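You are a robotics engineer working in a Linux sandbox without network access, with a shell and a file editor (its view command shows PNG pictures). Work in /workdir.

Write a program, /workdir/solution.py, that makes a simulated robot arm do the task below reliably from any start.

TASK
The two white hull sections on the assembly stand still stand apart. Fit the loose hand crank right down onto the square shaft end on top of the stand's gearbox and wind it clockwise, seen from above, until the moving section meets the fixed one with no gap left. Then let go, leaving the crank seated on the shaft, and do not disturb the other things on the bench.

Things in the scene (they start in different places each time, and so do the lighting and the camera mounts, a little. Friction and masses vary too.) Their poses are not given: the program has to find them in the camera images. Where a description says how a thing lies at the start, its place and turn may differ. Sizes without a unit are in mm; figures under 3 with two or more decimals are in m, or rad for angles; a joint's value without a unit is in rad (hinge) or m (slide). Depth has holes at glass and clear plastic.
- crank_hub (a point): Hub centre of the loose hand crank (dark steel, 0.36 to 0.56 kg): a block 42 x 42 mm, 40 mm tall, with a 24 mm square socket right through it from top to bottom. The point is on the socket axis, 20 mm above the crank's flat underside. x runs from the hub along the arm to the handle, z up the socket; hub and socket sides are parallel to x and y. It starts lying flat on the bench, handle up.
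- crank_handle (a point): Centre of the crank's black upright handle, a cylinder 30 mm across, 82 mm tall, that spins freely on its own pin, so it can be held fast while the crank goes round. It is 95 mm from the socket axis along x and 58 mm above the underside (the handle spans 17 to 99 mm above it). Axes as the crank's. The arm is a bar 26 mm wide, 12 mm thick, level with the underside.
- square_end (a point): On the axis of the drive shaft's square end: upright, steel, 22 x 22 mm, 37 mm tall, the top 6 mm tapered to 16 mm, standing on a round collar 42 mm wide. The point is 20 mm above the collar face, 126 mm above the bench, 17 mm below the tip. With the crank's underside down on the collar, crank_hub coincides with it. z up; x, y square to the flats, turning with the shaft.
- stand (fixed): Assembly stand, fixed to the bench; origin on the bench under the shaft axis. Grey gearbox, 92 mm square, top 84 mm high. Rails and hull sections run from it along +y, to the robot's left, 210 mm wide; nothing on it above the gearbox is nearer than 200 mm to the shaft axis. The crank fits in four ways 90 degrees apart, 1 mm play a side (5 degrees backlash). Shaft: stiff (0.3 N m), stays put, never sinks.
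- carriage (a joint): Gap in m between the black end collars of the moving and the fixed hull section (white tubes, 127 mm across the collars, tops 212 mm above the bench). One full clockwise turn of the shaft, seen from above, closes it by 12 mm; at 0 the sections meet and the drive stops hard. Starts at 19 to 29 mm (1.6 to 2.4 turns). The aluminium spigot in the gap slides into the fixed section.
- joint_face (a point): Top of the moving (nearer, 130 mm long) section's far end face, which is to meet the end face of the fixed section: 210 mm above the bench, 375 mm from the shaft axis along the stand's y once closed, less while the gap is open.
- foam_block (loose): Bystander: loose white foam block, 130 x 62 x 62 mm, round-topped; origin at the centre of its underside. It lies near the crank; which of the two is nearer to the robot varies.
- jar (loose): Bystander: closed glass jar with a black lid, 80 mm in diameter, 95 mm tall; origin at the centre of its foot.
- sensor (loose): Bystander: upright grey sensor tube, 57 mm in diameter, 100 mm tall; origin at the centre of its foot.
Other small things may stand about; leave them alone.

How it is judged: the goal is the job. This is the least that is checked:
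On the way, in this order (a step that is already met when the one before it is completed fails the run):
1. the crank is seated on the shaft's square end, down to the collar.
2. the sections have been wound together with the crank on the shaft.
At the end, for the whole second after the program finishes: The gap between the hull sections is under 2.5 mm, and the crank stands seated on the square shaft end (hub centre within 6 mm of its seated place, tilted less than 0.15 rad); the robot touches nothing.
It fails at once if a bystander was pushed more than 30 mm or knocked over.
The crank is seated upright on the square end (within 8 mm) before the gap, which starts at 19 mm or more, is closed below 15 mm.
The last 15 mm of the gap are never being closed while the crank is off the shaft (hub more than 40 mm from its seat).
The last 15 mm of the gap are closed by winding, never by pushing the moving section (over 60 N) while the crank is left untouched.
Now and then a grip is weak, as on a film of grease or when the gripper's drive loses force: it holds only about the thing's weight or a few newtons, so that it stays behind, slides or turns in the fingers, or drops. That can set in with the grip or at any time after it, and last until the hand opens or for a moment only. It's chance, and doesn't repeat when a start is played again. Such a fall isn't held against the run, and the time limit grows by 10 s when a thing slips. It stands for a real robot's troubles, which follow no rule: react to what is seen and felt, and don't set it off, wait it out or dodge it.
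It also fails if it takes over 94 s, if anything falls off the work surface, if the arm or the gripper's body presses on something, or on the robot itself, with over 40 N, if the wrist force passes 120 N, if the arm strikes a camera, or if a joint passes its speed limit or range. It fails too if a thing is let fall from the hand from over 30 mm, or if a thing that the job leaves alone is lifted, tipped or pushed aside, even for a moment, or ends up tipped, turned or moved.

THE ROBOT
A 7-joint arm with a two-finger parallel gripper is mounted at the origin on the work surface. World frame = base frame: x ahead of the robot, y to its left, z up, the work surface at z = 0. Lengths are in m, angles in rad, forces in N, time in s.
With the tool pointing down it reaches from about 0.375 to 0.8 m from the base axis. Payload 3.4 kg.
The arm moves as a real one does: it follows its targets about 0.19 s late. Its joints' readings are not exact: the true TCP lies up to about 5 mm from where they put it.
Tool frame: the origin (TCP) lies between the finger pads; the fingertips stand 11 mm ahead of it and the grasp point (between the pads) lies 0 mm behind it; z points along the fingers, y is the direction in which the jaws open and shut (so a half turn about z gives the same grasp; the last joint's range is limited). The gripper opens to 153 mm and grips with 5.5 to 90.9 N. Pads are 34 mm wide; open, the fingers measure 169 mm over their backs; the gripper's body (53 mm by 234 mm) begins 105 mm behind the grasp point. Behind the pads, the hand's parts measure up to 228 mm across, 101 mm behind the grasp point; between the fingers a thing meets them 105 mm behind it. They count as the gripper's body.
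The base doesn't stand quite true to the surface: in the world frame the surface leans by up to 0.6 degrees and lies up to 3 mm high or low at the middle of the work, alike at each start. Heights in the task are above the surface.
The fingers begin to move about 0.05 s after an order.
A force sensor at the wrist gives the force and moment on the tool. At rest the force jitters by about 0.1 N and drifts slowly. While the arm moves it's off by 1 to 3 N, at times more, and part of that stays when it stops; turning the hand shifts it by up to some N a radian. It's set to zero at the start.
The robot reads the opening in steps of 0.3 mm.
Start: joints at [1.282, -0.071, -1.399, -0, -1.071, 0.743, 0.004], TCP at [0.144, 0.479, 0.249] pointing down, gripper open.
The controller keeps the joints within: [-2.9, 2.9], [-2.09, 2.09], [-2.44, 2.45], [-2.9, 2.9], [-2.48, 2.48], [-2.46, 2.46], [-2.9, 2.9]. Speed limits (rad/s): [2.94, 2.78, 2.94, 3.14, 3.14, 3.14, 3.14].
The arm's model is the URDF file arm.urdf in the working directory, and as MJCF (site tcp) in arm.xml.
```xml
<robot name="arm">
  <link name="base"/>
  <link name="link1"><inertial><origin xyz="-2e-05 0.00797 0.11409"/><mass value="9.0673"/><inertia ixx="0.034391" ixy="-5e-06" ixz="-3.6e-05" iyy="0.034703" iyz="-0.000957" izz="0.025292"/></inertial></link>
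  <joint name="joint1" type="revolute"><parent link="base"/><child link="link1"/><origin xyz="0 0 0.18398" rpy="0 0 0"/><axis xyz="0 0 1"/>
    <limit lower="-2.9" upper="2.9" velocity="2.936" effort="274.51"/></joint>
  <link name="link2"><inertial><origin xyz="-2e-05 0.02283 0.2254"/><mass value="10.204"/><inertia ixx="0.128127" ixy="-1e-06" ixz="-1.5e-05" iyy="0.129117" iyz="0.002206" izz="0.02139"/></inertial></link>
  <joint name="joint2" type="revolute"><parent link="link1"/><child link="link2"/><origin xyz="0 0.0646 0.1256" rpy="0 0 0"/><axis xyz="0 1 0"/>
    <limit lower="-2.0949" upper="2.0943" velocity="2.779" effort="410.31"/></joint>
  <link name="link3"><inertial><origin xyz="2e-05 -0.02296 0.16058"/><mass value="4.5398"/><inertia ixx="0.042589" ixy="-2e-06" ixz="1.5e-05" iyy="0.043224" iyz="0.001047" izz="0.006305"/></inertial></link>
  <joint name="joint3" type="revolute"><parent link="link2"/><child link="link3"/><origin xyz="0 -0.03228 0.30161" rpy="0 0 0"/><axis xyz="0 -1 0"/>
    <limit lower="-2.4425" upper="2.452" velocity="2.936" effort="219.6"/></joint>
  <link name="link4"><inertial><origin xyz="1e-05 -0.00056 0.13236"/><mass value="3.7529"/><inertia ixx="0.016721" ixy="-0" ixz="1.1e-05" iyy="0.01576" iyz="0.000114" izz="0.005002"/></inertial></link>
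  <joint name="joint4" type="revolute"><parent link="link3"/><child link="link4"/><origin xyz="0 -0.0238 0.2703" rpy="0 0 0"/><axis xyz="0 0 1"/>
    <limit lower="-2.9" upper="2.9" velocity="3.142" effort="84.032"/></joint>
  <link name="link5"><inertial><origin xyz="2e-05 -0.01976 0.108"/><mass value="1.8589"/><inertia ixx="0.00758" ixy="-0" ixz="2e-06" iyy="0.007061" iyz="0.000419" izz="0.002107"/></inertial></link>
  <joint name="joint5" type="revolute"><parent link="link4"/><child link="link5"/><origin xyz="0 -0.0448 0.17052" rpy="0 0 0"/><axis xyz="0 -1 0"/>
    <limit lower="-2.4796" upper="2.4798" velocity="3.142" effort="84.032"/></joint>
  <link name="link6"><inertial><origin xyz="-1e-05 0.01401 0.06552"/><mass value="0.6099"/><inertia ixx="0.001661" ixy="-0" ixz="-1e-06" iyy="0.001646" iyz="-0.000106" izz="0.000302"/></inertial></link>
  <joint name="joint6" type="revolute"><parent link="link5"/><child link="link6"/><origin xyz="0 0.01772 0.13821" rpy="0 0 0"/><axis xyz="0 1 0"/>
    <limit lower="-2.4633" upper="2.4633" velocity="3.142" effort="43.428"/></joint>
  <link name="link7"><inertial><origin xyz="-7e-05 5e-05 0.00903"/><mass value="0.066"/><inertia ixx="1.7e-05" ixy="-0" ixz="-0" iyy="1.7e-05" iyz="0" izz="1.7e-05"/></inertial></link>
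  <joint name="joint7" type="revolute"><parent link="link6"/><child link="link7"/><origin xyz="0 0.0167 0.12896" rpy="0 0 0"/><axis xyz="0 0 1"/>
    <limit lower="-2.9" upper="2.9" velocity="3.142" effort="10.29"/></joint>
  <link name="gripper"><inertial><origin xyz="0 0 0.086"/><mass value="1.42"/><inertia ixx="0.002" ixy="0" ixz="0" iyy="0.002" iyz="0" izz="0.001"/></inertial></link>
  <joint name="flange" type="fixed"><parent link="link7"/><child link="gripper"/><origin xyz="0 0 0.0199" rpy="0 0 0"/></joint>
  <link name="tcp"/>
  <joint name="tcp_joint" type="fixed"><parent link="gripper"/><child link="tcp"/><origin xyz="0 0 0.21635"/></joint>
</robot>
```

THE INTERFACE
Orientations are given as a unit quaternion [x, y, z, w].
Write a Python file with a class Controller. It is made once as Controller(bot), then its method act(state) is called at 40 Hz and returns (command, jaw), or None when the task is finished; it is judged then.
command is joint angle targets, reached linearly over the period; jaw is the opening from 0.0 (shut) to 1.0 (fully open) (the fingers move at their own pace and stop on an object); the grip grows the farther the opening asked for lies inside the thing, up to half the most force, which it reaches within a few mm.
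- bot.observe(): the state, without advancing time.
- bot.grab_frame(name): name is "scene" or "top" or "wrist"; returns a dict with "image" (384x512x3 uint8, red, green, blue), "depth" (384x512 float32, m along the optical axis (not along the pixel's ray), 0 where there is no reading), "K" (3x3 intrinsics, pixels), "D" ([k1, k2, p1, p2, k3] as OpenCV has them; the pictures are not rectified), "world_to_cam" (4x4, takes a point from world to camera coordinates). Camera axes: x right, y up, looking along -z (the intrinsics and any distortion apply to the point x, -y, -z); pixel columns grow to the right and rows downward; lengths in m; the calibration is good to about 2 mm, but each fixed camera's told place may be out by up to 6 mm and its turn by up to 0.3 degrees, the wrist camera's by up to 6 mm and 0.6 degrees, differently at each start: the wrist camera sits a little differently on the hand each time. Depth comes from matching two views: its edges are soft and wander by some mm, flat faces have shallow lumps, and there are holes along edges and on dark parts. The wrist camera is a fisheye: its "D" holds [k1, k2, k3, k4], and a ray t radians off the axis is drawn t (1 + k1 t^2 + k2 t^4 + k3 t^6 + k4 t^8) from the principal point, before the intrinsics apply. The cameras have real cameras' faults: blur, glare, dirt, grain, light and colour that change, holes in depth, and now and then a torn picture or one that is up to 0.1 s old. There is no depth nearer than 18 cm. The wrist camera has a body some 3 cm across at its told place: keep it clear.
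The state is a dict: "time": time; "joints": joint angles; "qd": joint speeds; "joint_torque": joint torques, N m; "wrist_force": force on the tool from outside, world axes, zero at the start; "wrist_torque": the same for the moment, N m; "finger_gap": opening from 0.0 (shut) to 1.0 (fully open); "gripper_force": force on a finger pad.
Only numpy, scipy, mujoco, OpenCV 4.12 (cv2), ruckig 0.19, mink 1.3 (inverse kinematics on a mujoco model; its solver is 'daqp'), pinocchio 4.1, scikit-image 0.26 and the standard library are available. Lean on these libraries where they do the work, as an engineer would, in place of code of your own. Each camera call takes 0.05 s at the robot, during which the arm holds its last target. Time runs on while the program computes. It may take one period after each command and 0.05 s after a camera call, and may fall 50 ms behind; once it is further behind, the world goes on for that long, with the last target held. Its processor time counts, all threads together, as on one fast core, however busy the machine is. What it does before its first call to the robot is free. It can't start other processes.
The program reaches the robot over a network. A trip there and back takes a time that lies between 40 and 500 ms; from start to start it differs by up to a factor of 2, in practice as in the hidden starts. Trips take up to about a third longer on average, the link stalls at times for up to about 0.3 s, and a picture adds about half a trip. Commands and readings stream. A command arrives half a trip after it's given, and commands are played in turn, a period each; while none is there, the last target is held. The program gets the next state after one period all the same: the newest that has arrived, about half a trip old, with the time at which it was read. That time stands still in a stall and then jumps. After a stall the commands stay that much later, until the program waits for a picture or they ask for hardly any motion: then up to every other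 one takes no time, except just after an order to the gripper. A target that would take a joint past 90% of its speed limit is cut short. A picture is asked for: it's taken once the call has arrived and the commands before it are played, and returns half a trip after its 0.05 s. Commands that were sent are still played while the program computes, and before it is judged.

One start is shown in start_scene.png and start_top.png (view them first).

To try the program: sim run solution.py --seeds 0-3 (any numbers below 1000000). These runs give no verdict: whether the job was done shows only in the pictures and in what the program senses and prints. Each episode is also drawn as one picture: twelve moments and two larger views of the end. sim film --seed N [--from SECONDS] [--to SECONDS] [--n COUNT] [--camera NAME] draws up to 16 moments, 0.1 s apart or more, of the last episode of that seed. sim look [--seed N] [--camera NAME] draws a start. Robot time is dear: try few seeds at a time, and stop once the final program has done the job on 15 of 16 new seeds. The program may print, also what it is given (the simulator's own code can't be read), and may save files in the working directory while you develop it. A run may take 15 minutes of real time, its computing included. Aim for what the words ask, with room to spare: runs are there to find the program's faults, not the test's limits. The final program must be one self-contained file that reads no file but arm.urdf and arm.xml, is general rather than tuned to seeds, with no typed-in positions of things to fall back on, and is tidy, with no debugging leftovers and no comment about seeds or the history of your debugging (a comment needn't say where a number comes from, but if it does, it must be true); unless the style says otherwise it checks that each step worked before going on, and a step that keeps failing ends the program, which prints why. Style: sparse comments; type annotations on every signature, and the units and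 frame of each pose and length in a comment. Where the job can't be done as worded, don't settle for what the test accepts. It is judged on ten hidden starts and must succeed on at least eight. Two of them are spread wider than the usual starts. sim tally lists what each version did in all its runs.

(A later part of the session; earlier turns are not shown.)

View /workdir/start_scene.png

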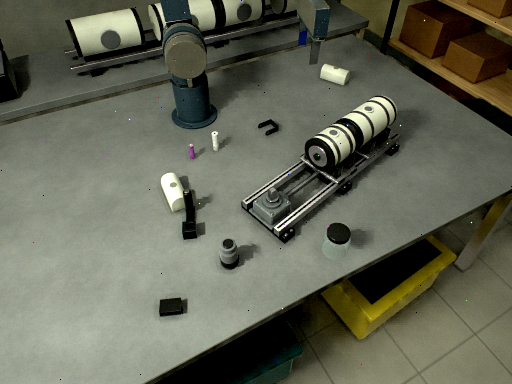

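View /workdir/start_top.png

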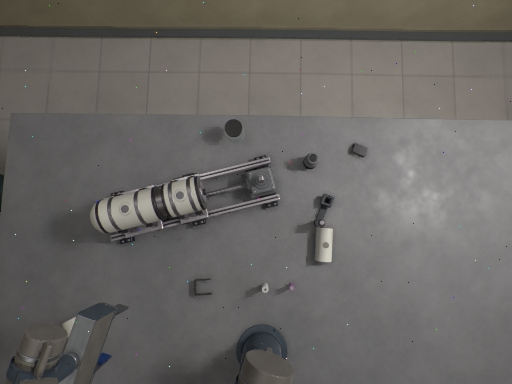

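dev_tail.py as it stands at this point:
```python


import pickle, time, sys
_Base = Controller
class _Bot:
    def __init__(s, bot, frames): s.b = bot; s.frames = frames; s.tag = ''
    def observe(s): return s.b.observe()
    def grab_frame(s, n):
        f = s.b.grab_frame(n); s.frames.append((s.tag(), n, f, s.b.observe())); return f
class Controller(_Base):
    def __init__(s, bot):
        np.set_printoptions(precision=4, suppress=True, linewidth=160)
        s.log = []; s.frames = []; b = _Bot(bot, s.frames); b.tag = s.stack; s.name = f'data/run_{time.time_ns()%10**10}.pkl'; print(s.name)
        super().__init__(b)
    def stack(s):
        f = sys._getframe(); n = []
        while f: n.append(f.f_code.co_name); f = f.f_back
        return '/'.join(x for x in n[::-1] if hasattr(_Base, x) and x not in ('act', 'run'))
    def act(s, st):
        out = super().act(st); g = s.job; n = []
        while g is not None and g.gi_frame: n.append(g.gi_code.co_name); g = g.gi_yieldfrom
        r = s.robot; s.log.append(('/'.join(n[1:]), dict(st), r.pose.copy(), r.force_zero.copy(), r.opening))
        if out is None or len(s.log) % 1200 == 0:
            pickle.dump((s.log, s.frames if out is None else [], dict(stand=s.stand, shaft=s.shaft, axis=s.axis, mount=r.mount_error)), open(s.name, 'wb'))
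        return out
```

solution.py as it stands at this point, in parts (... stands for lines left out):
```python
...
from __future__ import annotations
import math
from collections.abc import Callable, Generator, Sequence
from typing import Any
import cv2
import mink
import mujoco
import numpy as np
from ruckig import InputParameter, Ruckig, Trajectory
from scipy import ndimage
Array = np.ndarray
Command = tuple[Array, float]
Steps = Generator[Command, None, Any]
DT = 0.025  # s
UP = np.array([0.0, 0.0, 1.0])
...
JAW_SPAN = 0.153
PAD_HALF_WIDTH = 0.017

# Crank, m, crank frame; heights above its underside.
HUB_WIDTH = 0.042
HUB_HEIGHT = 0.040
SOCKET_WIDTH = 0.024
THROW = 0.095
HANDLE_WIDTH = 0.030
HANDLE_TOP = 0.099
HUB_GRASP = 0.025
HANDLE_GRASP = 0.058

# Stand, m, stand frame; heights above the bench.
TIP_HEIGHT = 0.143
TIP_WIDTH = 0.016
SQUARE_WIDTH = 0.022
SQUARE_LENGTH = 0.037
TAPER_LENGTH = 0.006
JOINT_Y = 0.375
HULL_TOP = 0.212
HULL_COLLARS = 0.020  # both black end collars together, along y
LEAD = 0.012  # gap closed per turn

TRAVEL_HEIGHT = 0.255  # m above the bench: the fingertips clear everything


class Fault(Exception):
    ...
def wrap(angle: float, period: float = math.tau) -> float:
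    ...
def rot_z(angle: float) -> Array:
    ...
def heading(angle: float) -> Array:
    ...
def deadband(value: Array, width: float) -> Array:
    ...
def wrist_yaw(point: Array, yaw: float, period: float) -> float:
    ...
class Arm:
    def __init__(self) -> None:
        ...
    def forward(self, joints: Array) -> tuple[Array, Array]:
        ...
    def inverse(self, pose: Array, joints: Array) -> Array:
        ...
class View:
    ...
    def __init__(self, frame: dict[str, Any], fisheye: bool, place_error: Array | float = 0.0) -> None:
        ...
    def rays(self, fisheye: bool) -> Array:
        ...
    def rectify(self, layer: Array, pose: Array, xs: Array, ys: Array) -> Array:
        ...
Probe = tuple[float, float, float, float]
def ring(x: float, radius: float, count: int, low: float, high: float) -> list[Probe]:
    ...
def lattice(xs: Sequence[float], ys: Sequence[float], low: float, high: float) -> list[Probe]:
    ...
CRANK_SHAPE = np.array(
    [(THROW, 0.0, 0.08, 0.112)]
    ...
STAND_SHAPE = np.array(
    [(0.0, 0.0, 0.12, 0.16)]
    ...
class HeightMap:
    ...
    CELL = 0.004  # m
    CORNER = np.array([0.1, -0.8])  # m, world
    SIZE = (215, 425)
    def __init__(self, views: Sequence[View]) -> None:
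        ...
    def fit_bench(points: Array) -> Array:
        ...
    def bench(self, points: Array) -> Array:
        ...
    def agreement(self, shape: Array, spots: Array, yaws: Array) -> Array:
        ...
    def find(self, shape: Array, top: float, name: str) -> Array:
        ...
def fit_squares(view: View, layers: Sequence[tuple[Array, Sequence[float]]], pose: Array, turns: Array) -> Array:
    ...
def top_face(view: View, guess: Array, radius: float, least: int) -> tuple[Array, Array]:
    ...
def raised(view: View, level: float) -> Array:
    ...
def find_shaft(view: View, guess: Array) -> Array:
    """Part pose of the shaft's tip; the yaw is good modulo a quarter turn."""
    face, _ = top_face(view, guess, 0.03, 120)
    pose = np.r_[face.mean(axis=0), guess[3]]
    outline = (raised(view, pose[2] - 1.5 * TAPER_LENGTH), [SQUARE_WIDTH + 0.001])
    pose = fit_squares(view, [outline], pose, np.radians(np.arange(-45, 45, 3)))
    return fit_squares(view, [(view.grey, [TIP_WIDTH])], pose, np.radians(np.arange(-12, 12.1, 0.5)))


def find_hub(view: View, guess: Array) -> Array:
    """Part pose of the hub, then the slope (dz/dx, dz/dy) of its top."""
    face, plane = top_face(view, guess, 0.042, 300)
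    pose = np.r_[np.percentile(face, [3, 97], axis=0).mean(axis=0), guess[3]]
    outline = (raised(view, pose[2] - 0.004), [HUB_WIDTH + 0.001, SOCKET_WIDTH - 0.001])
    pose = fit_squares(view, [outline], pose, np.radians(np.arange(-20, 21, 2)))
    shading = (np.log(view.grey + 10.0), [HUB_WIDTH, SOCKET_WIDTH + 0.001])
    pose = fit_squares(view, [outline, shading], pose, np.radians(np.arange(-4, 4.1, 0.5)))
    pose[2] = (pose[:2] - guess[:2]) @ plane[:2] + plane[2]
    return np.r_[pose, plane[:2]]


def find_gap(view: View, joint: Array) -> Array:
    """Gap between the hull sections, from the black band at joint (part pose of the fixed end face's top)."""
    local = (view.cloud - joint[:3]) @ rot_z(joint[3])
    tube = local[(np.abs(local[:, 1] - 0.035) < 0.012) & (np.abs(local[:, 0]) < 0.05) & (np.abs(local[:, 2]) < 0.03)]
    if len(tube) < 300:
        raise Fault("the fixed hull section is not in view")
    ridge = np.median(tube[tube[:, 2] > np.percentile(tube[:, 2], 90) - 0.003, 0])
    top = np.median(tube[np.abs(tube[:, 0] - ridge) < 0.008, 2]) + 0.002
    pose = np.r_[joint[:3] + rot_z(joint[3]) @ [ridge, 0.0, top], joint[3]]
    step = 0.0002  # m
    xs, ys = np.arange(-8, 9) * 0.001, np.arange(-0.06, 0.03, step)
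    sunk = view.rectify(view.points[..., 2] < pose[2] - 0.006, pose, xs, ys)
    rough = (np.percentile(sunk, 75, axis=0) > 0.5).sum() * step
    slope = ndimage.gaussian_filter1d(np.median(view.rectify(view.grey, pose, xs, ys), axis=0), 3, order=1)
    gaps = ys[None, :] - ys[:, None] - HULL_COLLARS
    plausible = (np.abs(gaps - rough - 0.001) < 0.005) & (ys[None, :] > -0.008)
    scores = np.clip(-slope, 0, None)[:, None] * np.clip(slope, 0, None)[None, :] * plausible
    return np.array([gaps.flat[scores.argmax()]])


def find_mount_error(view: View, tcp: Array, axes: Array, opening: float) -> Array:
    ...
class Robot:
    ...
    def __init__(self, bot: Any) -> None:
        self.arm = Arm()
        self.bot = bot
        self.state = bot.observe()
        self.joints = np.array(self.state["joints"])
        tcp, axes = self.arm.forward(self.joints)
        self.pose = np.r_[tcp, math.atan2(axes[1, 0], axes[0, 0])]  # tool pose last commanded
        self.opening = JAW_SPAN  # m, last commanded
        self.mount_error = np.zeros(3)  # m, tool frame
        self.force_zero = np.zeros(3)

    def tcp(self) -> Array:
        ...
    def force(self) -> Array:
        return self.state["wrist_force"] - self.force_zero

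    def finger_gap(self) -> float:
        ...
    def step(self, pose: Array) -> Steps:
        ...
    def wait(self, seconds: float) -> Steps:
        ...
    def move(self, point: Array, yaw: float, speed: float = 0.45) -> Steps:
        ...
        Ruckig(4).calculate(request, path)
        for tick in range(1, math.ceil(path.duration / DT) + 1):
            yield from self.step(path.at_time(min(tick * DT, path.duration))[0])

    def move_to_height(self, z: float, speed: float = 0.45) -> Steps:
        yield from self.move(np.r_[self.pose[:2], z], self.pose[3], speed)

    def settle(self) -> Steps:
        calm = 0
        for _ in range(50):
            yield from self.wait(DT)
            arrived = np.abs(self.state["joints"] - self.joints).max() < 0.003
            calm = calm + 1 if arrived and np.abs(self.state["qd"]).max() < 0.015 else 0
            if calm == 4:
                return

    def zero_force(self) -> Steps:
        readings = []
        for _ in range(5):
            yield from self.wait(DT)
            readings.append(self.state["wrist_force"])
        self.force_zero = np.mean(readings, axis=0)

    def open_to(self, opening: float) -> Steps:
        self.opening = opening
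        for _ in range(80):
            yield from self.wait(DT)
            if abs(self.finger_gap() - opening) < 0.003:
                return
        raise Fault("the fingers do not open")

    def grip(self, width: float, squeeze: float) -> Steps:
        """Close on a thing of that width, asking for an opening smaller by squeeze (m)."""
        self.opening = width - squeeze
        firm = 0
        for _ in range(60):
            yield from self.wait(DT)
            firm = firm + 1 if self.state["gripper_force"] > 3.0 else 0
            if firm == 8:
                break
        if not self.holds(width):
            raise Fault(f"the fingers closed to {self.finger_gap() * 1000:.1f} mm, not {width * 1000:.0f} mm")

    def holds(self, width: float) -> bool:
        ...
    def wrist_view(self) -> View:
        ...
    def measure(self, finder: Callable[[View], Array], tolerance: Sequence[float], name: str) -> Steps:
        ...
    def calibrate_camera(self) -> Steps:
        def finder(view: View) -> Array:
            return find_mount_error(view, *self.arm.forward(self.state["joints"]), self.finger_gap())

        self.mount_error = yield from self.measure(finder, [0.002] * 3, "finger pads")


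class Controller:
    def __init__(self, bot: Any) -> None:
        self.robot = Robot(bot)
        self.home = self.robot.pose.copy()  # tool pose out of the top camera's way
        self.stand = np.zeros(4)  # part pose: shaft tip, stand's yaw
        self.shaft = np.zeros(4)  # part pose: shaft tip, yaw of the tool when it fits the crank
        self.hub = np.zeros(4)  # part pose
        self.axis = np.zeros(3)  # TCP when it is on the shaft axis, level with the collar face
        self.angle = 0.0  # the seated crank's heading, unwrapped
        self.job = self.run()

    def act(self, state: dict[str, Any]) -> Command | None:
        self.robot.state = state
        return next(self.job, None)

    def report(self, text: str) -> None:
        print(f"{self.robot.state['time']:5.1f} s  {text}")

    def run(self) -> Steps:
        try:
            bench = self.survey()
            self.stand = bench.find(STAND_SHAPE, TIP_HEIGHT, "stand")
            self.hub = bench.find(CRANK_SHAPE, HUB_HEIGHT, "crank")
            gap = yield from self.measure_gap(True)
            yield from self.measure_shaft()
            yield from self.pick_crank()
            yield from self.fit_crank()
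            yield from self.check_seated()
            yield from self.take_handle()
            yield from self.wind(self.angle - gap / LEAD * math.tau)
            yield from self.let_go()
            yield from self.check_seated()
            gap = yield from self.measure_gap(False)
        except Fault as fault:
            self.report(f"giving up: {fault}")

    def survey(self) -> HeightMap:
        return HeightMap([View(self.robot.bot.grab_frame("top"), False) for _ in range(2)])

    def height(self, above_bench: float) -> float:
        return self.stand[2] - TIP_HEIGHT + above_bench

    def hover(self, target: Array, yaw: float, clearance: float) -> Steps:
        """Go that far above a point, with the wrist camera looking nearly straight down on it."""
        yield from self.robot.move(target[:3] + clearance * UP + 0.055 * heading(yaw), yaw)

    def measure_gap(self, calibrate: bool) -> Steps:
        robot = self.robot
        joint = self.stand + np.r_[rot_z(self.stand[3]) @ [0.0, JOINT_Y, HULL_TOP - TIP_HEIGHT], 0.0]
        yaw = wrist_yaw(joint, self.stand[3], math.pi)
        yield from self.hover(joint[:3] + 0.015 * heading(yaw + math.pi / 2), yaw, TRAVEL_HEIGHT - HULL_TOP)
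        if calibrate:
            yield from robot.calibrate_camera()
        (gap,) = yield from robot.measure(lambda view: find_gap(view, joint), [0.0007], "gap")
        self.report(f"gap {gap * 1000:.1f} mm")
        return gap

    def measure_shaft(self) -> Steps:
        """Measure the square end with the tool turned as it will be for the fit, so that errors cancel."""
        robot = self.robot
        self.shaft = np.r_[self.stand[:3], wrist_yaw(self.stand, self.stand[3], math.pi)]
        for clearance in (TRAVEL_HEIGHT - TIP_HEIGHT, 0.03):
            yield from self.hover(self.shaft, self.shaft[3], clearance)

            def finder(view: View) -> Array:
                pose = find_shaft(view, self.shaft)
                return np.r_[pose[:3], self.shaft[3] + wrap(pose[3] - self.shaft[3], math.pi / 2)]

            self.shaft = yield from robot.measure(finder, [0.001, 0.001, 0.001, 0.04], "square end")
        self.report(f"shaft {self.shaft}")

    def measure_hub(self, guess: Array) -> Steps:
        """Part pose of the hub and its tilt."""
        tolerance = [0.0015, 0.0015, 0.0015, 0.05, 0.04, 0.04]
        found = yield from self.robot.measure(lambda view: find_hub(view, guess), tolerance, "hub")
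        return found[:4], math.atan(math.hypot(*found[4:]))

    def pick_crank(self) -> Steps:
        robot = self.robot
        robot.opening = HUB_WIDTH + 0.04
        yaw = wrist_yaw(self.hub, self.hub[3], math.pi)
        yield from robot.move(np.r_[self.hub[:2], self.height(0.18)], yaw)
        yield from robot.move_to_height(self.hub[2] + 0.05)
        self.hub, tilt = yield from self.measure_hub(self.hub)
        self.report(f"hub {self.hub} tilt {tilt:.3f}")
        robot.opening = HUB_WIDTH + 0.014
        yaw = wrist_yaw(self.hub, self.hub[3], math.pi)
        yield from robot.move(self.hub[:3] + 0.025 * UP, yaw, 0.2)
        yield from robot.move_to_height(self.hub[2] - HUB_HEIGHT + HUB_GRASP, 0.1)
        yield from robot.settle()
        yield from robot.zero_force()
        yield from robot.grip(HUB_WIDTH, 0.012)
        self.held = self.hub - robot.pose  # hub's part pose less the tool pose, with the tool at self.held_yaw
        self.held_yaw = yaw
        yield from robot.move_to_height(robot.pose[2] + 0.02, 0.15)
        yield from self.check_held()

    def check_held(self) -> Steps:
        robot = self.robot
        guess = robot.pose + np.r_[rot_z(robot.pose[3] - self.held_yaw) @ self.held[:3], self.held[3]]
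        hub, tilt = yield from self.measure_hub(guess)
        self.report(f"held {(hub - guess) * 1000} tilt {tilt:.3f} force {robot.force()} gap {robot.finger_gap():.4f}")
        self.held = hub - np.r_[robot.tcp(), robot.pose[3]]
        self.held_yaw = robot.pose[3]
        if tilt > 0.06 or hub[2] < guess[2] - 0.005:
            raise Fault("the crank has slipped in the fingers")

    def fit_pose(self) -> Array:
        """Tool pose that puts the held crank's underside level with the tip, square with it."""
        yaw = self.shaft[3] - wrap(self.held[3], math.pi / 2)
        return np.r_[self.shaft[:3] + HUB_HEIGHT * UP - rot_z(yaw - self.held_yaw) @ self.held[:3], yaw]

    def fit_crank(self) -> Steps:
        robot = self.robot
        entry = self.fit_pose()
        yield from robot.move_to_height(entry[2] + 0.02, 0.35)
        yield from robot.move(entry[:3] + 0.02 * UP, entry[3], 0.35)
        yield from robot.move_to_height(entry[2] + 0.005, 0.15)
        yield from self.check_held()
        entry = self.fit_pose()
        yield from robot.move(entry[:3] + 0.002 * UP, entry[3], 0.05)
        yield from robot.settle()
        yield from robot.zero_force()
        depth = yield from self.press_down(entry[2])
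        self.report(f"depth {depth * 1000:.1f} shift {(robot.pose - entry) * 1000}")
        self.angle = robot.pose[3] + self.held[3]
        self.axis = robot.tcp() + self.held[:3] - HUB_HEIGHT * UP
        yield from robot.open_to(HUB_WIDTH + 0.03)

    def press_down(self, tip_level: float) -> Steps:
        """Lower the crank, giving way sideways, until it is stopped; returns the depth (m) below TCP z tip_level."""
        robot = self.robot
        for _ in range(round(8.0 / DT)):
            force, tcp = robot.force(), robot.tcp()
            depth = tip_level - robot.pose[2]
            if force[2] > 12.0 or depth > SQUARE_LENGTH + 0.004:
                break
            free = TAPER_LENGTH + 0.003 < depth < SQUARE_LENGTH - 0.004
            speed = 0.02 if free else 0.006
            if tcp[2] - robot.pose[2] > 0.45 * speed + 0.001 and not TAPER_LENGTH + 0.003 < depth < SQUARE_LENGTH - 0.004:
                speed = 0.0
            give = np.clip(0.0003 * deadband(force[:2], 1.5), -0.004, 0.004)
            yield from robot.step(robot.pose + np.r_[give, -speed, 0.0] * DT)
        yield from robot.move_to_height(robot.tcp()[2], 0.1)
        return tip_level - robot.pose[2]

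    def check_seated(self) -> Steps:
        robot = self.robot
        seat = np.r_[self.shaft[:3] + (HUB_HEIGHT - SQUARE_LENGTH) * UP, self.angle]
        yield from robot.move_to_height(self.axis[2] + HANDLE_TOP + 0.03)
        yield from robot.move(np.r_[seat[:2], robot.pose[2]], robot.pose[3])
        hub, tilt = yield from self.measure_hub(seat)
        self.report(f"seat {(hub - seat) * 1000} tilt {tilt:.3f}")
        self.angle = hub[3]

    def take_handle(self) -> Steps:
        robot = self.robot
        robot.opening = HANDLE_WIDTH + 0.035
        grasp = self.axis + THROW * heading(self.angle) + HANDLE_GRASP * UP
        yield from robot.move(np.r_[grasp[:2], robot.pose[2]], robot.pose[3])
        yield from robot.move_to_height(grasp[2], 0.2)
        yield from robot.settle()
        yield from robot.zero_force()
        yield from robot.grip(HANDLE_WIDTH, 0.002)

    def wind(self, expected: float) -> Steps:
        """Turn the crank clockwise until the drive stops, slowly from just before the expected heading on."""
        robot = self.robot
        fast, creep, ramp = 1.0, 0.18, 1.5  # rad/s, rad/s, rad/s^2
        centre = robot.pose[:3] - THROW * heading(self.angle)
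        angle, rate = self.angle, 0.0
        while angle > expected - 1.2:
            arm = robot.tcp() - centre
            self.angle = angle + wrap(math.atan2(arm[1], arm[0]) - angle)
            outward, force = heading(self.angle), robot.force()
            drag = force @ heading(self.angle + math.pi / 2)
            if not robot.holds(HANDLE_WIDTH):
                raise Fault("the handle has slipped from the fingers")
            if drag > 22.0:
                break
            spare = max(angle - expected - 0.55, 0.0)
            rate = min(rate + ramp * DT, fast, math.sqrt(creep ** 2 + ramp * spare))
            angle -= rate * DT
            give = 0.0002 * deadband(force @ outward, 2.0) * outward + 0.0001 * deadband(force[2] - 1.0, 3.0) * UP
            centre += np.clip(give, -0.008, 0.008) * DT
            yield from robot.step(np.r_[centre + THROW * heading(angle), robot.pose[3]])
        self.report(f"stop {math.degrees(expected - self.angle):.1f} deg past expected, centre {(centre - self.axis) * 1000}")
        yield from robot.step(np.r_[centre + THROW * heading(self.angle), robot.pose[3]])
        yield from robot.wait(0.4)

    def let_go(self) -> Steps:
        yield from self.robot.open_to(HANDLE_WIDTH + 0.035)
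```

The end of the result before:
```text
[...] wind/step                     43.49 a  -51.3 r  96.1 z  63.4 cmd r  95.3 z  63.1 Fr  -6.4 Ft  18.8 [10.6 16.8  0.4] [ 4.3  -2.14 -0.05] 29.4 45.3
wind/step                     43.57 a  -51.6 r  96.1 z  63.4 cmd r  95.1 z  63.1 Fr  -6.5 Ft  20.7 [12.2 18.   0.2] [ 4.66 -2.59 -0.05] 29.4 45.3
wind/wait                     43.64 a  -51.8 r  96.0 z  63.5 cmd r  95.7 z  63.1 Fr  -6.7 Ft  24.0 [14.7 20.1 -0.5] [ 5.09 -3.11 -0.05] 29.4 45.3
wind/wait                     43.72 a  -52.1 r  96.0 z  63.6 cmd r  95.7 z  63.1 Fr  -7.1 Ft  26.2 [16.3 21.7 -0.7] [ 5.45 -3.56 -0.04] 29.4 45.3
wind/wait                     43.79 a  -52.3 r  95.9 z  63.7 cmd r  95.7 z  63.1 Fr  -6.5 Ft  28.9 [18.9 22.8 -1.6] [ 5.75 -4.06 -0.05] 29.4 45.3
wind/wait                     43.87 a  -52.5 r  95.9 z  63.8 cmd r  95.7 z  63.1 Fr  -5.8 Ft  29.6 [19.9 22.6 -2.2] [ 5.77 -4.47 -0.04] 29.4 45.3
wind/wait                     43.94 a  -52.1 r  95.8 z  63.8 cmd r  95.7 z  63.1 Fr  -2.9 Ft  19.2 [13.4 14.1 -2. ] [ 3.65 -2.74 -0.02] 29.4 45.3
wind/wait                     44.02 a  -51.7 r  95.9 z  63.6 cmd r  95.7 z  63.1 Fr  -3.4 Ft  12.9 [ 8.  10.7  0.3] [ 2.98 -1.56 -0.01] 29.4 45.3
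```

```bash
cd /workdir; python - <<'E'
s=open('solution.py').read()
s=s.replace("HULL_COLLARS = 0.020  # both black end collars together, along y","HULL_COLLARS = 0.0197  # both black end collars together along y, as pictured with the gap closed")
s=s.replace("THROW = 0.095\n","THROW = 0.095\nARM_LENGTH = 0.110\nARM_HEIGHT = 0.012\nMASS_CENTRE = 0.035\n")
s=s.replace("np.radians(np.arange(-20, 21, 2)))","np.radians(np.arange(-45, 45, 3)))")
s=s.replace('''def find_gap(''','''def find_crank(view: View, guess: Array) -> Array:
    """As find_hub, with the yaw turned to the side on which the crank's arm lies."""
    hub = find_hub(view, guess)
    offsets = view.cloud - hub[:3]
    offsets = offsets[np.abs(offsets[:, 2] - offsets[:, :2] @ hub[4:] + HUB_HEIGHT - ARM_HEIGHT) < 0.005]
    yaws = hub[3] + np.arange(4) * math.pi / 2
    counts = [np.all(np.abs(offsets @ rot_z(yaw)[:, :2] - [0.05, 0.0]) < [0.022, 0.01], axis=1).sum() for yaw in yaws]
    if max(counts) > 40:
        hub[3] = guess[3] + wrap(yaws[np.argmax(counts)] - guess[3])
    return hub


def find_gap(''')
s=s[:s.index("class Controller:")]+'''class Controller:
    def __init__(self, bot: Any) -> None:
        self.robot = Robot(bot)
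        self.home = self.robot.pose.copy()  # tool pose, out of the top camera's way
        self.stand = np.zeros(4)  # part pose: the shaft's tip, the stand's yaw
        self.shaft = np.zeros(4)  # part pose: the shaft's tip, the tool yaw square with its flats
        self.hub = np.zeros(4)  # part pose of the hub where it last lay
        self.held = np.zeros(4)  # part pose of the held hub, from the TCP and with the tool at yaw 0
        self.angle = 0.0  # heading of the seated crank, unwrapped
        self.sag = 0.0  # how far the seated crank's arm dips
        self.job = self.run()

    def act(self, state: dict[str, Any]) -> Command | None:
        self.robot.state = state
        return next(self.job, None)

    def report(self, text: str) -> None:
        print(f"{self.robot.state['time']:5.1f} s  {text}")

    def run(self) -> Steps:
        try:
            yield from self.retry(self.survey)
            gap = yield from self.retry(self.first_look)
            yield from self.retry(self.measure_shaft)
            yield from self.retry(self.mount_crank, self.recover_crank, tries=4)
            yield from self.close_gap(gap)
            self.report("done: the sections meet and the crank is seated")
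        except Fault as fault:
            self.report(f"giving up: {fault}")

    def retry(self, step: Callable[[], Steps], mend: Callable[[], Steps] | None = None, tries: int = 3) -> Steps:
        for _ in range(tries - 1):
            try:
                return (yield from step())
            except Fault as fault:
                self.report(f"trying again: {fault}")
            if mend:
                yield from mend()
        return (yield from step())

    def height(self, above_bench: float) -> float:
        """World z of a height above the bench."""
        return self.shaft[2] - TIP_HEIGHT + above_bench

    def collar(self) -> Array:
        """Centre of the collar face."""
        return self.shaft[:3] - SQUARE_LENGTH * UP

    def hover(self, point: Array, yaw: float, clearance: float) -> Steps:
        """Go that far above a point, with the wrist camera looking nearly straight down on it."""
        yield from self.robot.move(point + clearance * UP + 0.05 * heading(yaw), yaw)

    def scan_bench(self) -> Steps:
        yield from self.robot.settle()
        return HeightMap([View(self.robot.bot.grab_frame("top"), False) for _ in range(2)])

    def survey(self) -> Steps:
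        bench = yield from self.scan_bench()
        self.stand = bench.find(STAND_SHAPE, TIP_HEIGHT, "stand")
        self.shaft = np.r_[self.stand[:3], wrist_yaw(self.stand, self.stand[3], math.pi)]
        self.hub = bench.find(CRANK_SHAPE, HUB_HEIGHT, "crank")

    def first_look(self) -> Steps:
        gap = yield from self.measure_gap()
        if gap < 0.01:
            raise Fault("the gap looks too small to be the starting one")
        yield from self.robot.calibrate_camera()
        return gap

    def measure_gap(self) -> Steps:
        joint = self.stand + np.r_[rot_z(self.stand[3]) @ [0.0, JOINT_Y, HULL_TOP - TIP_HEIGHT], 0.0]
        yaw = wrist_yaw(joint, self.stand[3], math.pi)
        yield from self.hover(joint[:3] + 0.015 * heading(yaw + math.pi / 2), yaw, TRAVEL_HEIGHT - HULL_TOP)
        (gap,) = yield from self.robot.measure(lambda view: find_gap(view, joint), [0.0007], "gap")
        self.report(f"gap {gap * 1000:.1f} mm")
        return gap

    def measure_shaft(self) -> Steps:
        """The last look has the tool turned as it will be for the fit, so that the arm's errors cancel."""
        def finder(view: View) -> Array:
            pose = find_shaft(view, self.shaft)
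            return np.r_[pose[:3], self.shaft[3] + wrap(pose[3] - self.shaft[3], math.pi / 2)]

        for clearance in (TRAVEL_HEIGHT - TIP_HEIGHT, 0.03):
            yield from self.hover(self.shaft[:3], self.shaft[3], clearance)
            self.shaft = yield from self.robot.measure(finder, [0.001, 0.001, 0.001, 0.04], "square end")

    def measure_hub(self, finder: Callable[[View, Array], Array], guess: Array) -> Steps:
        """Part pose of the hub, and the slope of its top along the crank's x and y."""
        tolerance = [0.0015, 0.0015, 0.0015, 0.05, 0.04, 0.04]
        found = yield from self.robot.measure(lambda view: finder(view, guess), tolerance, "hub")
        return found[:4], found[4:] @ rot_z(found[3])[:2, :2]

    def mount_crank(self) -> Steps:
        yield from self.pick_crank()
        yield from self.fit_crank()
        yield from self.check_seated()
        self.report("crank seated")

    def pick_crank(self) -> Steps:
        robot = self.robot
        robot.opening = HUB_WIDTH + 0.04
        yield from robot.move(np.r_[self.hub[:2], max(self.height(0.17), self.hub[2] + 0.09)],
                              wrist_yaw(self.hub, self.hub[3], math.pi))
        yield from robot.move_to_height(self.hub[2] + 0.08)
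        self.hub, _ = yield from self.measure_hub(find_crank, self.hub)
        robot.opening = HUB_WIDTH + 0.014
        yaw = robot.pose[3] + wrap(self.hub[3] - robot.pose[3], math.pi)
        yield from robot.move(self.hub[:3] + 0.03 * UP, yaw, 0.25)
        yield from robot.move_to_height(self.hub[2] - HUB_HEIGHT + HUB_GRASP, 0.1)
        yield from robot.settle()
        yield from robot.zero_force()
        self.held = np.r_[0.0, 0.0, HUB_HEIGHT - HUB_GRASP, wrap(self.hub[3] - yaw)]
        yield from robot.grip(HUB_WIDTH)
        yield from robot.move_to_height(robot.pose[2] + 0.015, 0.15)
        yield from self.check_held()

    def check_held(self) -> Steps:
        """Measure where the hub sits in the fingers; it has to be level and not to have slid down."""
        robot = self.robot
        guess = robot.pose + np.r_[rot_z(robot.pose[3]) @ self.held[:3], self.held[3]]
        hub, slope = yield from self.measure_hub(find_hub, guess)
        self.report(f"held {(hub - guess) * 1000} slope {slope} force {robot.force()} {robot.torque()} gap {robot.finger_gap():.4f}") #DBG
        if not robot.holds(HUB_WIDTH) or np.linalg.norm(slope) > 0.05 or hub[2] < guess[2] - 0.005:
            raise Fault("the crank has slipped in the fingers")
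        self.held = np.r_[(hub[:3] - robot.tcp()) @ rot_z(robot.pose[3]), hub[3] - robot.pose[3]]

    def entry_pose(self) -> Array:
        """Tool pose that puts the held crank's underside level with the shaft's tip, square with it."""
        yaw = self.shaft[3] - wrap(self.held[3], math.pi / 2)
        return np.r_[self.shaft[:3] + HUB_HEIGHT * UP - rot_z(yaw) @ self.held[:3], yaw]

    def fit_crank(self) -> Steps:
        robot = self.robot
        entry = self.entry_pose()
        yield from robot.holding(HUB_WIDTH, robot.move_to_height(entry[2] + 0.012, 0.35))
        yield from self.check_held()
        yield from robot.holding(HUB_WIDTH, robot.move(entry[:3] + 0.012 * UP, entry[3], 0.35))
        yield from self.check_held()
        entry = self.entry_pose()
        yield from robot.move(entry[:3] + 0.002 * UP, entry[3], 0.08)
        yield from robot.settle()
        zero = robot.force_zero
        yield from robot.zero_force()
        for depth, speed in ((TAPER_LENGTH + 0.003, 0.008), (SQUARE_LENGTH - 0.005, 0.02), (SQUARE_LENGTH + 0.003, 0.005)):
            if (yield from robot.lower(entry[2] - depth, speed, 12.0)):
                break
        robot.force_zero = zero
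        depth = entry[2] - robot.pose[2]
        self.report(f"depth {depth * 1000:.1f} shift {(robot.pose - entry) * 1000}") #DBG
        if depth < SQUARE_LENGTH - 0.003 and robot.holds(HUB_WIDTH):
            raise Fault(f"the crank stuck {depth * 1000:.0f} mm down the shaft")
        self.angle = robot.pose[3] + self.held[3]
        yield from robot.open_to(HUB_WIDTH + 0.03)

    def check_seated(self) -> Steps:
        robot = self.robot
        seat = np.r_[self.collar() + HUB_HEIGHT * UP, self.angle]
        robot.opening = HUB_WIDTH + 0.06
        yield from robot.move_to_height(self.collar()[2] + HANDLE_TOP + 0.025)
        yield from robot.move(np.r_[seat[:2] + 0.02 * heading(robot.pose[3])[:2], robot.pose[2]], robot.pose[3])
        hub, slope = yield from self.measure_hub(find_crank, seat)
        self.report(f"seat {(hub - seat) * 1000} slope {slope}") #DBG
        if math.dist(hub[:2], seat[:2]) > 0.006 or abs(hub[2] - seat[2]) > 0.0035 or np.linalg.norm(slope) > 0.13:
            raise Fault("the crank is not seated")
        self.angle, self.sag = hub[3], -slope[0]

    def recover_crank(self) -> Steps:
        """Leave the crank at rest, the hand clear of it, and self.hub where it lies."""
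        robot = self.robot
        yield from robot.settle()
        if robot.holds(HUB_WIDTH):
            yield from self.put_back()
            yield from robot.open_to(HUB_WIDTH + 0.014)
            yield from robot.move_to_height(self.height(0.17))
            return
        yield from robot.open_to(HUB_WIDTH + 0.014)
        yield from robot.move_to_height(self.height(TRAVEL_HEIGHT))
        yield from robot.move(np.r_[self.home[:2], robot.pose[2]], self.home[3])
        bench = yield from self.scan_bench()
        self.hub = bench.find(CRANK_SHAPE, HUB_HEIGHT, "crank")
        yield from robot.move(np.r_[self.hub[:2], robot.pose[2]], wrist_yaw(self.hub, self.hub[3], math.pi))

    def put_back(self) -> Steps:
        """Lay the crank where it was taken from; if it hangs, land its far end first and swing the hub down."""
        robot = self.robot
        rest = self.hub[:3] - self.held[2] * UP
        along, yaw = heading(self.hub[3]), wrist_yaw(self.hub, self.hub[3] - self.held[3], math.tau)
        if math.dist(robot.pose[:3], rest) > 0.03:
            if math.dist(robot.pose[:2], rest[:2]) > 0.005:
                yield from robot.move_to_height(self.height(TIP_HEIGHT + ARM_LENGTH + 0.03), 0.3)
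                yield from robot.move(np.r_[rest[:2], robot.pose[2]], yaw, 0.35)
            yield from robot.settle()
            lever = robot.torque() @ np.cross(UP, along) / max(-robot.force()[2], 3.0)
            dip = math.acos(np.clip(lever / MASS_CENTRE, 0.0, 1.0))
            self.report(f"dip {dip:.2f}") #DBG

            def swung(angle: float) -> Array:
                return rest + ARM_LENGTH * ((1 - math.cos(angle)) * along + math.sin(angle) * UP)

            yield from robot.move(np.r_[swung(dip)[:2], robot.pose[2]], yaw, 0.2)
            yield from robot.move_to_height(swung(dip)[2] + 0.03, 0.2)
            yield from robot.lower(swung(dip)[2], 0.03, 8.0)
            for angle in np.arange(dip, 0.15, -0.3 * DT):
                yield from robot.step(np.r_[robot.pose[:3] + np.clip(swung(angle) - robot.pose[:3], -0.001, 0.001), yaw])
        yield from robot.lower(rest[2], 0.01, 25.0)

    def close_gap(self, gap: float) -> Steps:
        for _ in range(3):
            stop = self.angle - gap / LEAD * math.tau
            yield from self.retry(lambda: self.wind(stop), self.let_go, tries=4)
            yield from self.let_go()
            gap = yield from self.retry(self.measure_gap)
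            if gap < 0.0008:
                return
        raise Fault(f"the drive stops with {gap * 1000:.1f} mm of gap left")

    def take_handle(self) -> Steps:
        """Grip the handle and raise it until the crank is level."""
        robot = self.robot
        robot.opening = HANDLE_WIDTH + 0.035
        outward, yaw = heading(self.angle), self.shaft[3]
        level = self.collar() + THROW * outward + HANDLE_GRASP * UP
        grasp = level + self.sag * (HANDLE_GRASP * outward - THROW * UP)
        yield from robot.move(np.r_[grasp[:2], robot.pose[2]], yaw)
        yield from robot.move_to_height(grasp[2], 0.2)
        yield from robot.settle()
        yield from robot.zero_force()
        yield from robot.grip(HANDLE_WIDTH)
        yield from robot.move((level + grasp) / 2 + (level - grasp) / 4, yaw, 0.05)
        return (level + grasp) / 2 + (level - grasp) / 4 - THROW * outward

    def wind(self, stop: float) -> Steps:
        """Turn the crank clockwise until the drive stops, slowly from just before the heading stop on."""
        robot = self.robot
        fast, creep, ramp = 1.1, 0.2, 1.5  # rad/s, rad/s, rad/s^2
        centre = yield from self.take_handle()
        angle, rate = self.angle, 0.0
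        while angle > stop - 1.0:
            arm = robot.tcp() - centre
            self.angle = angle + wrap(math.atan2(arm[1], arm[0]) - angle)
            outward, force = heading(self.angle), robot.force()
            if not robot.holds(HANDLE_WIDTH):
                raise Fault("the handle has slipped from the fingers")
            if force @ np.cross(UP, outward) > 20.0:
                break
            if np.linalg.norm(force) > 60.0:
                raise Fault("the crank binds")
            spare = max(angle - stop - 0.25, 0.0)
            rate = min(rate + ramp * DT, fast, math.sqrt(creep ** 2 + ramp * spare))
            if self.angle - angle < 0.5 * rate + 0.03 or spare > 0.0:
                angle -= rate * DT
            give = 0.0002 * deadband(force @ outward, 2.0) * outward + 0.0001 * deadband(force[2] - 2.0, 3.0) * UP
            centre += np.clip(give, -0.008, 0.008) * DT
            yield from robot.step(np.r_[centre + THROW * heading(angle), robot.pose[3]])
        self.report(f"stop {math.degrees(stop - self.angle):.1f} deg past expected, centre {(centre - self.collar()) * 1000}") #DBG
        self.angle += 0.03  # takes the load off, so that the crank does not spring back
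        yield from robot.move(centre + THROW * heading(self.angle), robot.pose[3], 0.15)
        yield from robot.settle()

    def let_go(self) -> Steps:
        yield from self.robot.open_to(HANDLE_WIDTH + 0.035)
        yield from self.check_seated()
        yield from self.robot.move_to_height(self.height(TRAVEL_HEIGHT))
'''
s=s.replace('''        self.force_zero = np.zeros(3)
''','''        self.force_zero = np.zeros(6)
''')
s=s.replace('''        return self.state["wrist_force"] - self.force_zero
''','''        return self.state["wrist_force"] - self.force_zero[:3]

    def torque(self) -> Array:
        return self.state["wrist_torque"] - self.force_zero[3:]
''')
s=s.replace('readings.append(self.state["wrist_force"])','readings.append(np.r_[self.state["wrist_force"], self.state["wrist_torque"]])')
s=s.replace('''    def grip(self, width: float, squeeze: float) -> Steps:
        """Close on a thing of that width, asking for an opening smaller by squeeze (m)."""
        self.opening = width - squeeze
''','''    def grip(self, width: float) -> Steps:
        self.opening = width - 0.006
''')
s=s.replace('''    def settle(self)''','''    def lower(self, z: float, speed: float, limit: float) -> Steps:
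        """Sink to a world z, giving way sideways; returns whether a force over limit (N) stopped it first."""
        for _ in range(round((max(self.pose[2] - z, 0.0) / speed + 1.5) / DT)):
            force, tcp = self.force(), self.tcp()
            if force[2] > limit:
                yield from self.step(np.r_[self.pose[:2], tcp[2], self.pose[3]])
                return True
            if self.pose[2] <= z:
                break
            lagging = tcp[2] - self.pose[2] > 0.4 * speed + 0.001
            give = np.clip(0.0003 * deadband(force[:2], 2.0), -0.004, 0.004)
            yield from self.step(self.pose + np.r_[give, 0.0 if lagging else -speed, 0.0] * DT)
        return False

    def holding(self, width: float, motion: Steps) -> Steps:
        """Make a motion, but stop if the thing in the fingers is lost."""
        for command in motion:
            yield command
            if not self.holds(width):
                raise Fault("the fingers have lost their hold")

    def settle(self)''')
open('solution.py','w').write(s)
t=open('dev_tail.py').read().replace("axis=s.axis","axis=s.collar()").replace("r.force_zero.copy()","r.force_zero[:3].copy()").replace("if out is None or len(s.log) % 1200 == 0:","if out is None or (st['time'] > 92 and len(s.log) % 80 == 0):").replace("s.frames if out is None else []","s.frames")
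open('dev_tail.py','w').write(t)
E
cat solution.py dev_tail.py > dev.py; sim run dev.py --seeds 3-8
```

```text
seed 3: ran (49.89 s, 1.49 s of it while the program computed)
  peaks (forces smoothed over 0.04 s; joint_speed as a share of its limit): {'wrist_N': 30.7, 'joint_speed': 0.41}
  printed:
    data/run_1209612769.pkl
      2.9 s  gap 25.8 mm
     12.8 s  held [ 0.0674  0.1699 -0.0991  0.    ] slope [0.0061 0.0047] force [ 0.0282 -0.1411 -3.7327] [ 0.0824 -0.1232 -0.0035] gap 0.0419
     14.4 s  held [ -0.8934   0.4824  -1.5078 -21.8166] slope [0.0039 0.0003] force [ 0.0912  0.0167 -3.5117] [ 0.0761 -0.1265  0.0021] gap 0.0419
     16.4 s  held [ 0.2527 -1.8689  1.0332 13.09  ] slope [0.0053 0.0059] force [-0.1199 -1.4015 -3.4015] [-0.0062 -0.1492  0.0035] gap 0.0419
     21.4 s  depth 36.9 shift [ -0.0135   0.     -36.9499  -0.    ]
     23.6 s  seat [-1.3472  0.5204  1.3628  8.7266] slope [-0.0762  0.0083]
     23.6 s  crank seated
     42.6 s  stop 15.3 deg past expected, centre [-1.3622 -0.4715 55.5454]
     45.9 s  seat [  0.4239   1.8008   1.3164 143.9897] slope [-0.0761  0.0044]
     48.5 s  gap -0.1 mm
     48.5 s  done: the sections meet and the crank is seated
seed 4: ran (49.09 s, 1.23 s of it while the program computed)
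  peaks (forces smoothed over 0.04 s; joint_speed as a share of its limit): {'wrist_N': 29.14, 'joint_speed': 0.31}
  printed:
    data/run_1209352875.pkl
      2.7 s  gap 22.8 mm
     13.2 s  held [-0.4342  0.5619 -0.2383  8.7266] slope [-0.0081  0.0025] force [-0.1072 -0.2715 -4.9027] [-0.0741 -0.1797 -0.0041] gap 0.0419
     14.8 s  held [-0.7601  0.5386 -1.3612 -8.7266] slope [-0.0006  0.0041] force [ 0.2765 -0.5803 -4.8499] [-0.0762 -0.195  -0.0031] gap 0.0419
     16.8 s  held [  0.1758  -1.1308   0.6796 -17.4533] slope [-0.0049  0.0023] force [-1.1868 -1.6964 -4.5964] [-0.0162 -0.1664 -0.0208] gap 0.0419
     22.0 s  depth 37.1 shift [ -0.0026   0.     -37.1417  -0.    ]
     24.2 s  seat [-0.7164 -0.3392  1.3739 17.4533] slope [-0.0732  0.0024]
     24.2 s  crank seated
     41.8 s  stop 14.9 deg past expected, centre [-2.0794 -0.9012 55.4692]
     45.1 s  seat [ -1.2164  -0.1766   1.4428 143.9897] slope [-0.0699  0.0101]
     47.7 s  gap -0.1 mm
     47.7 s  done: the sections meet and the crank is seated
seed 5: ran (52.5 s, 1.42 s of it while the program computed)
  peaks (forces smoothed over 0.04 s; joint_speed as a share of its limit): {'wrist_N': 28.35, 'joint_speed': 0.4}
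  printed:
    data/run_1211319775.pkl
      2.9 s  gap 27.9 mm
     13.6 s  held [ 0.7993  0.2865 -0.1772  8.7266] slope [-0.0083 -0.0056] force [ 0.0911 -0.0739 -4.9282] [-0.1953  0.0131  0.01  ] gap 0.0419
     15.2 s  held [ -0.4523   0.0627  -1.1495 -26.1799] slope [-0.012  -0.0032] force [-0.2261  0.1172 -4.57  ] [-0.1861  0.028   0.005 ] gap 0.0419
     17.3 s  held [ -0.2878  -0.8111   0.7038 -13.09  ] slope [-0.0106 -0.0077] force [ 2.0904  2.8501 -4.4688] [ 0.0612 -0.2899 -0.0878] gap 0.0419
     22.5 s  depth 37.3 shift [  0.       0.     -37.2751  -0.    ]
     24.6 s  seat [-0.3587  1.4505  1.3398 30.5433] slope [-0.0803  0.0014]
     24.6 s  crank seated
     44.9 s  stop 18.3 deg past expected, centre [-1.4387  1.3078 55.2699]
     48.4 s  seat [  2.0505  -0.8916   1.4037 130.8997] slope [-0.0686  0.0002]
     51.1 s  gap -0.2 mm
     51.1 s  done: the sections meet and the crank is seated
seed 6: ran (52.5 s, 1.72 s of it while the program computed)
  peaks (forces smoothed over 0.04 s; joint_speed as a share of its limit): {'wrist_N': 30.76, 'joint_speed': 0.69}
  printed:
    data/run_1209370899.pkl
      3.3 s  gap 24.6 mm
     14.4 s  held [  0.287    0.701   -0.0336 -26.1799] slope [-0.0093 -0.0074] force [ 0.0207  0.2579 -5.1884] [-0.1315  0.1406  0.0048] gap 0.0419
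     16.3 s  held [-0.752   0.3742 -1.0501  0.    ] slope [-0.0106 -0.0032] force [ 0.023   0.1351 -5.0457] [-0.1226  0.1435  0.0079] gap 0.0419
     18.9 s  held [ -0.0345  -0.296    0.6885 -13.09  ] slope [-0.009  -0.0064] force [-1.3233 -6.2583 -4.7513] [-0.0705  0.1461 -0.2089] gap 0.0419
     24.0 s  depth 36.9 shift [  0.1433  -0.2597 -36.9154   0.    ]
     26.3 s  seat [ 1.7556 -1.9705  1.2586 13.09  ] slope [-0.0671  0.0046]
     26.3 s  crank seated
     44.7 s  stop 11.9 deg past expected, centre [ 0.4484 -1.1062 55.9678]
     48.4 s  seat [  0.3162  -2.5577   1.2236 143.9897] slope [-0.0676  0.0091]
     51.0 s  gap -0.0 mm
     51.0 s  done: the sections meet and the crank is seated
seed 7: ran (60.18 s, 1.62 s of it while the program computed)
  peaks (forces smoothed over 0.04 s; joint_speed as a share of its limit): {'wrist_N': 27.11, 'joint_speed': 0.66}
  printed:
    data/run_596502844.pkl
      2.7 s  gap 19.4 mm
     13.1 s  held [-0.3679  0.8556 -0.1179 -8.7266] slope [0.0082 0.0087] force [ 0.1264  0.127  -4.0457] [ 0.143  -0.065  -0.0002] gap 0.0419
     14.7 s  held [-1.0071 -0.3146 -3.0433 39.2699] slope [-0.0777  0.0022] force [-0.1706 -0.3327 -4.3634] [ 0.1288 -0.0609 -0.009 ] gap 0.0419
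     14.7 s  trying again: the crank has slipped in the fingers
     15.0 s  dip 0.36
     26.0 s  held [ -0.2975   0.7651  -0.0727 -17.4533] slope [0.0031 0.0049] force [ 0.0715 -0.0755 -4.0651] [ 0.1385 -0.0606  0.0049] gap 0.0421
     27.6 s  held [ -0.87    -0.3915  -1.3766 -17.4533] slope [0.0016 0.0028] force [ 0.1439 -0.3377 -4.1187] [ 0.1353 -0.0729 -0.0023] gap 0.0421
     29.8 s  held [ 0.2991 -0.965   0.7455 30.5433] slope [0.0017 0.0068] force [-0.5762 -3.4582 -4.1426] [-0.0862 -0.1597  0.0383] gap 0.0421
     34.9 s  depth 37.0 shift [ -0.       0.     -36.9685   0.    ]
     37.0 s  seat [-1.5518 -0.5226  1.4552 -8.7266] slope [-0.068   0.0025]
     37.0 s  crank seated
     52.6 s  stop 6.5 deg past expected, centre [-1.595   0.0143 56.142 ]
     56.3 s  seat [  1.2453  -2.3558   1.3766 122.173 ] slope [-0.0721 -0.0019]
     58.7 s  gap -0.1 mm
     58.7 s  done: the sections meet and the crank is seated
seed 8: ran (49.3 s, 1.28 s of it while the program computed)
  peaks (forces smoothed over 0.04 s; joint_speed as a share of its limit): {'wrist_N': 27.65, 'joint_speed': 0.62}
  printed:
    data/run_2244935539.pkl
      2.4 s  gap 22.4 mm
     13.1 s  held [ 0.5404  0.627  -0.2704 17.4533] slope [-0.0085 -0.0145] force [ 0.1431 -0.1407 -5.2641] [-0.1473  0.1485 -0.0026] gap 0.0419
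     14.8 s  held [-0.413   1.2613 -1.2427  0.    ] slope [-0.009  -0.0112] force [ 0.2912  0.0485 -5.5254] [-0.1447  0.136  -0.0027] gap 0.0419
     17.1 s  held [-0.9927 -0.7373  0.7797 -8.7266] slope [-0.0092 -0.0131] force [ 0.4658  5.8738 -4.8087] [0.053  0.1716 0.0202] gap 0.0419
     22.1 s  depth 37.0 shift [  1.8318   0.441  -37.0438   0.    ]
     24.2 s  seat [ 3.9804 -1.7612  1.3738  8.7266] slope [-0.0683 -0.0092]
     24.2 s  crank seated
     41.8 s  stop 15.8 deg past expected, centre [ 1.6604  1.2146 56.9484]
     45.4 s  seat [  4.6095  -0.8336   1.2934 100.3564] slope [-0.0775 -0.0082]
     48.0 s  gap -0.3 mm
     48.0 s  done: the sections meet and the crank is seated
seed 3 drawn, picture: /workdir/pics/film_23_3.png
seed 4 drawn, picture: /workdir/pics/film_23_4.png
seed 5 drawn, picture: /workdir/pics/film_23_5.png
seed 6 drawn, picture: /workdir/pics/film_23_6.png
seed 7 drawn, picture: /workdir/pics/film_23_7.png
seed 8 drawn, picture: /workdir/pics/film_23_8.png
6 run
```

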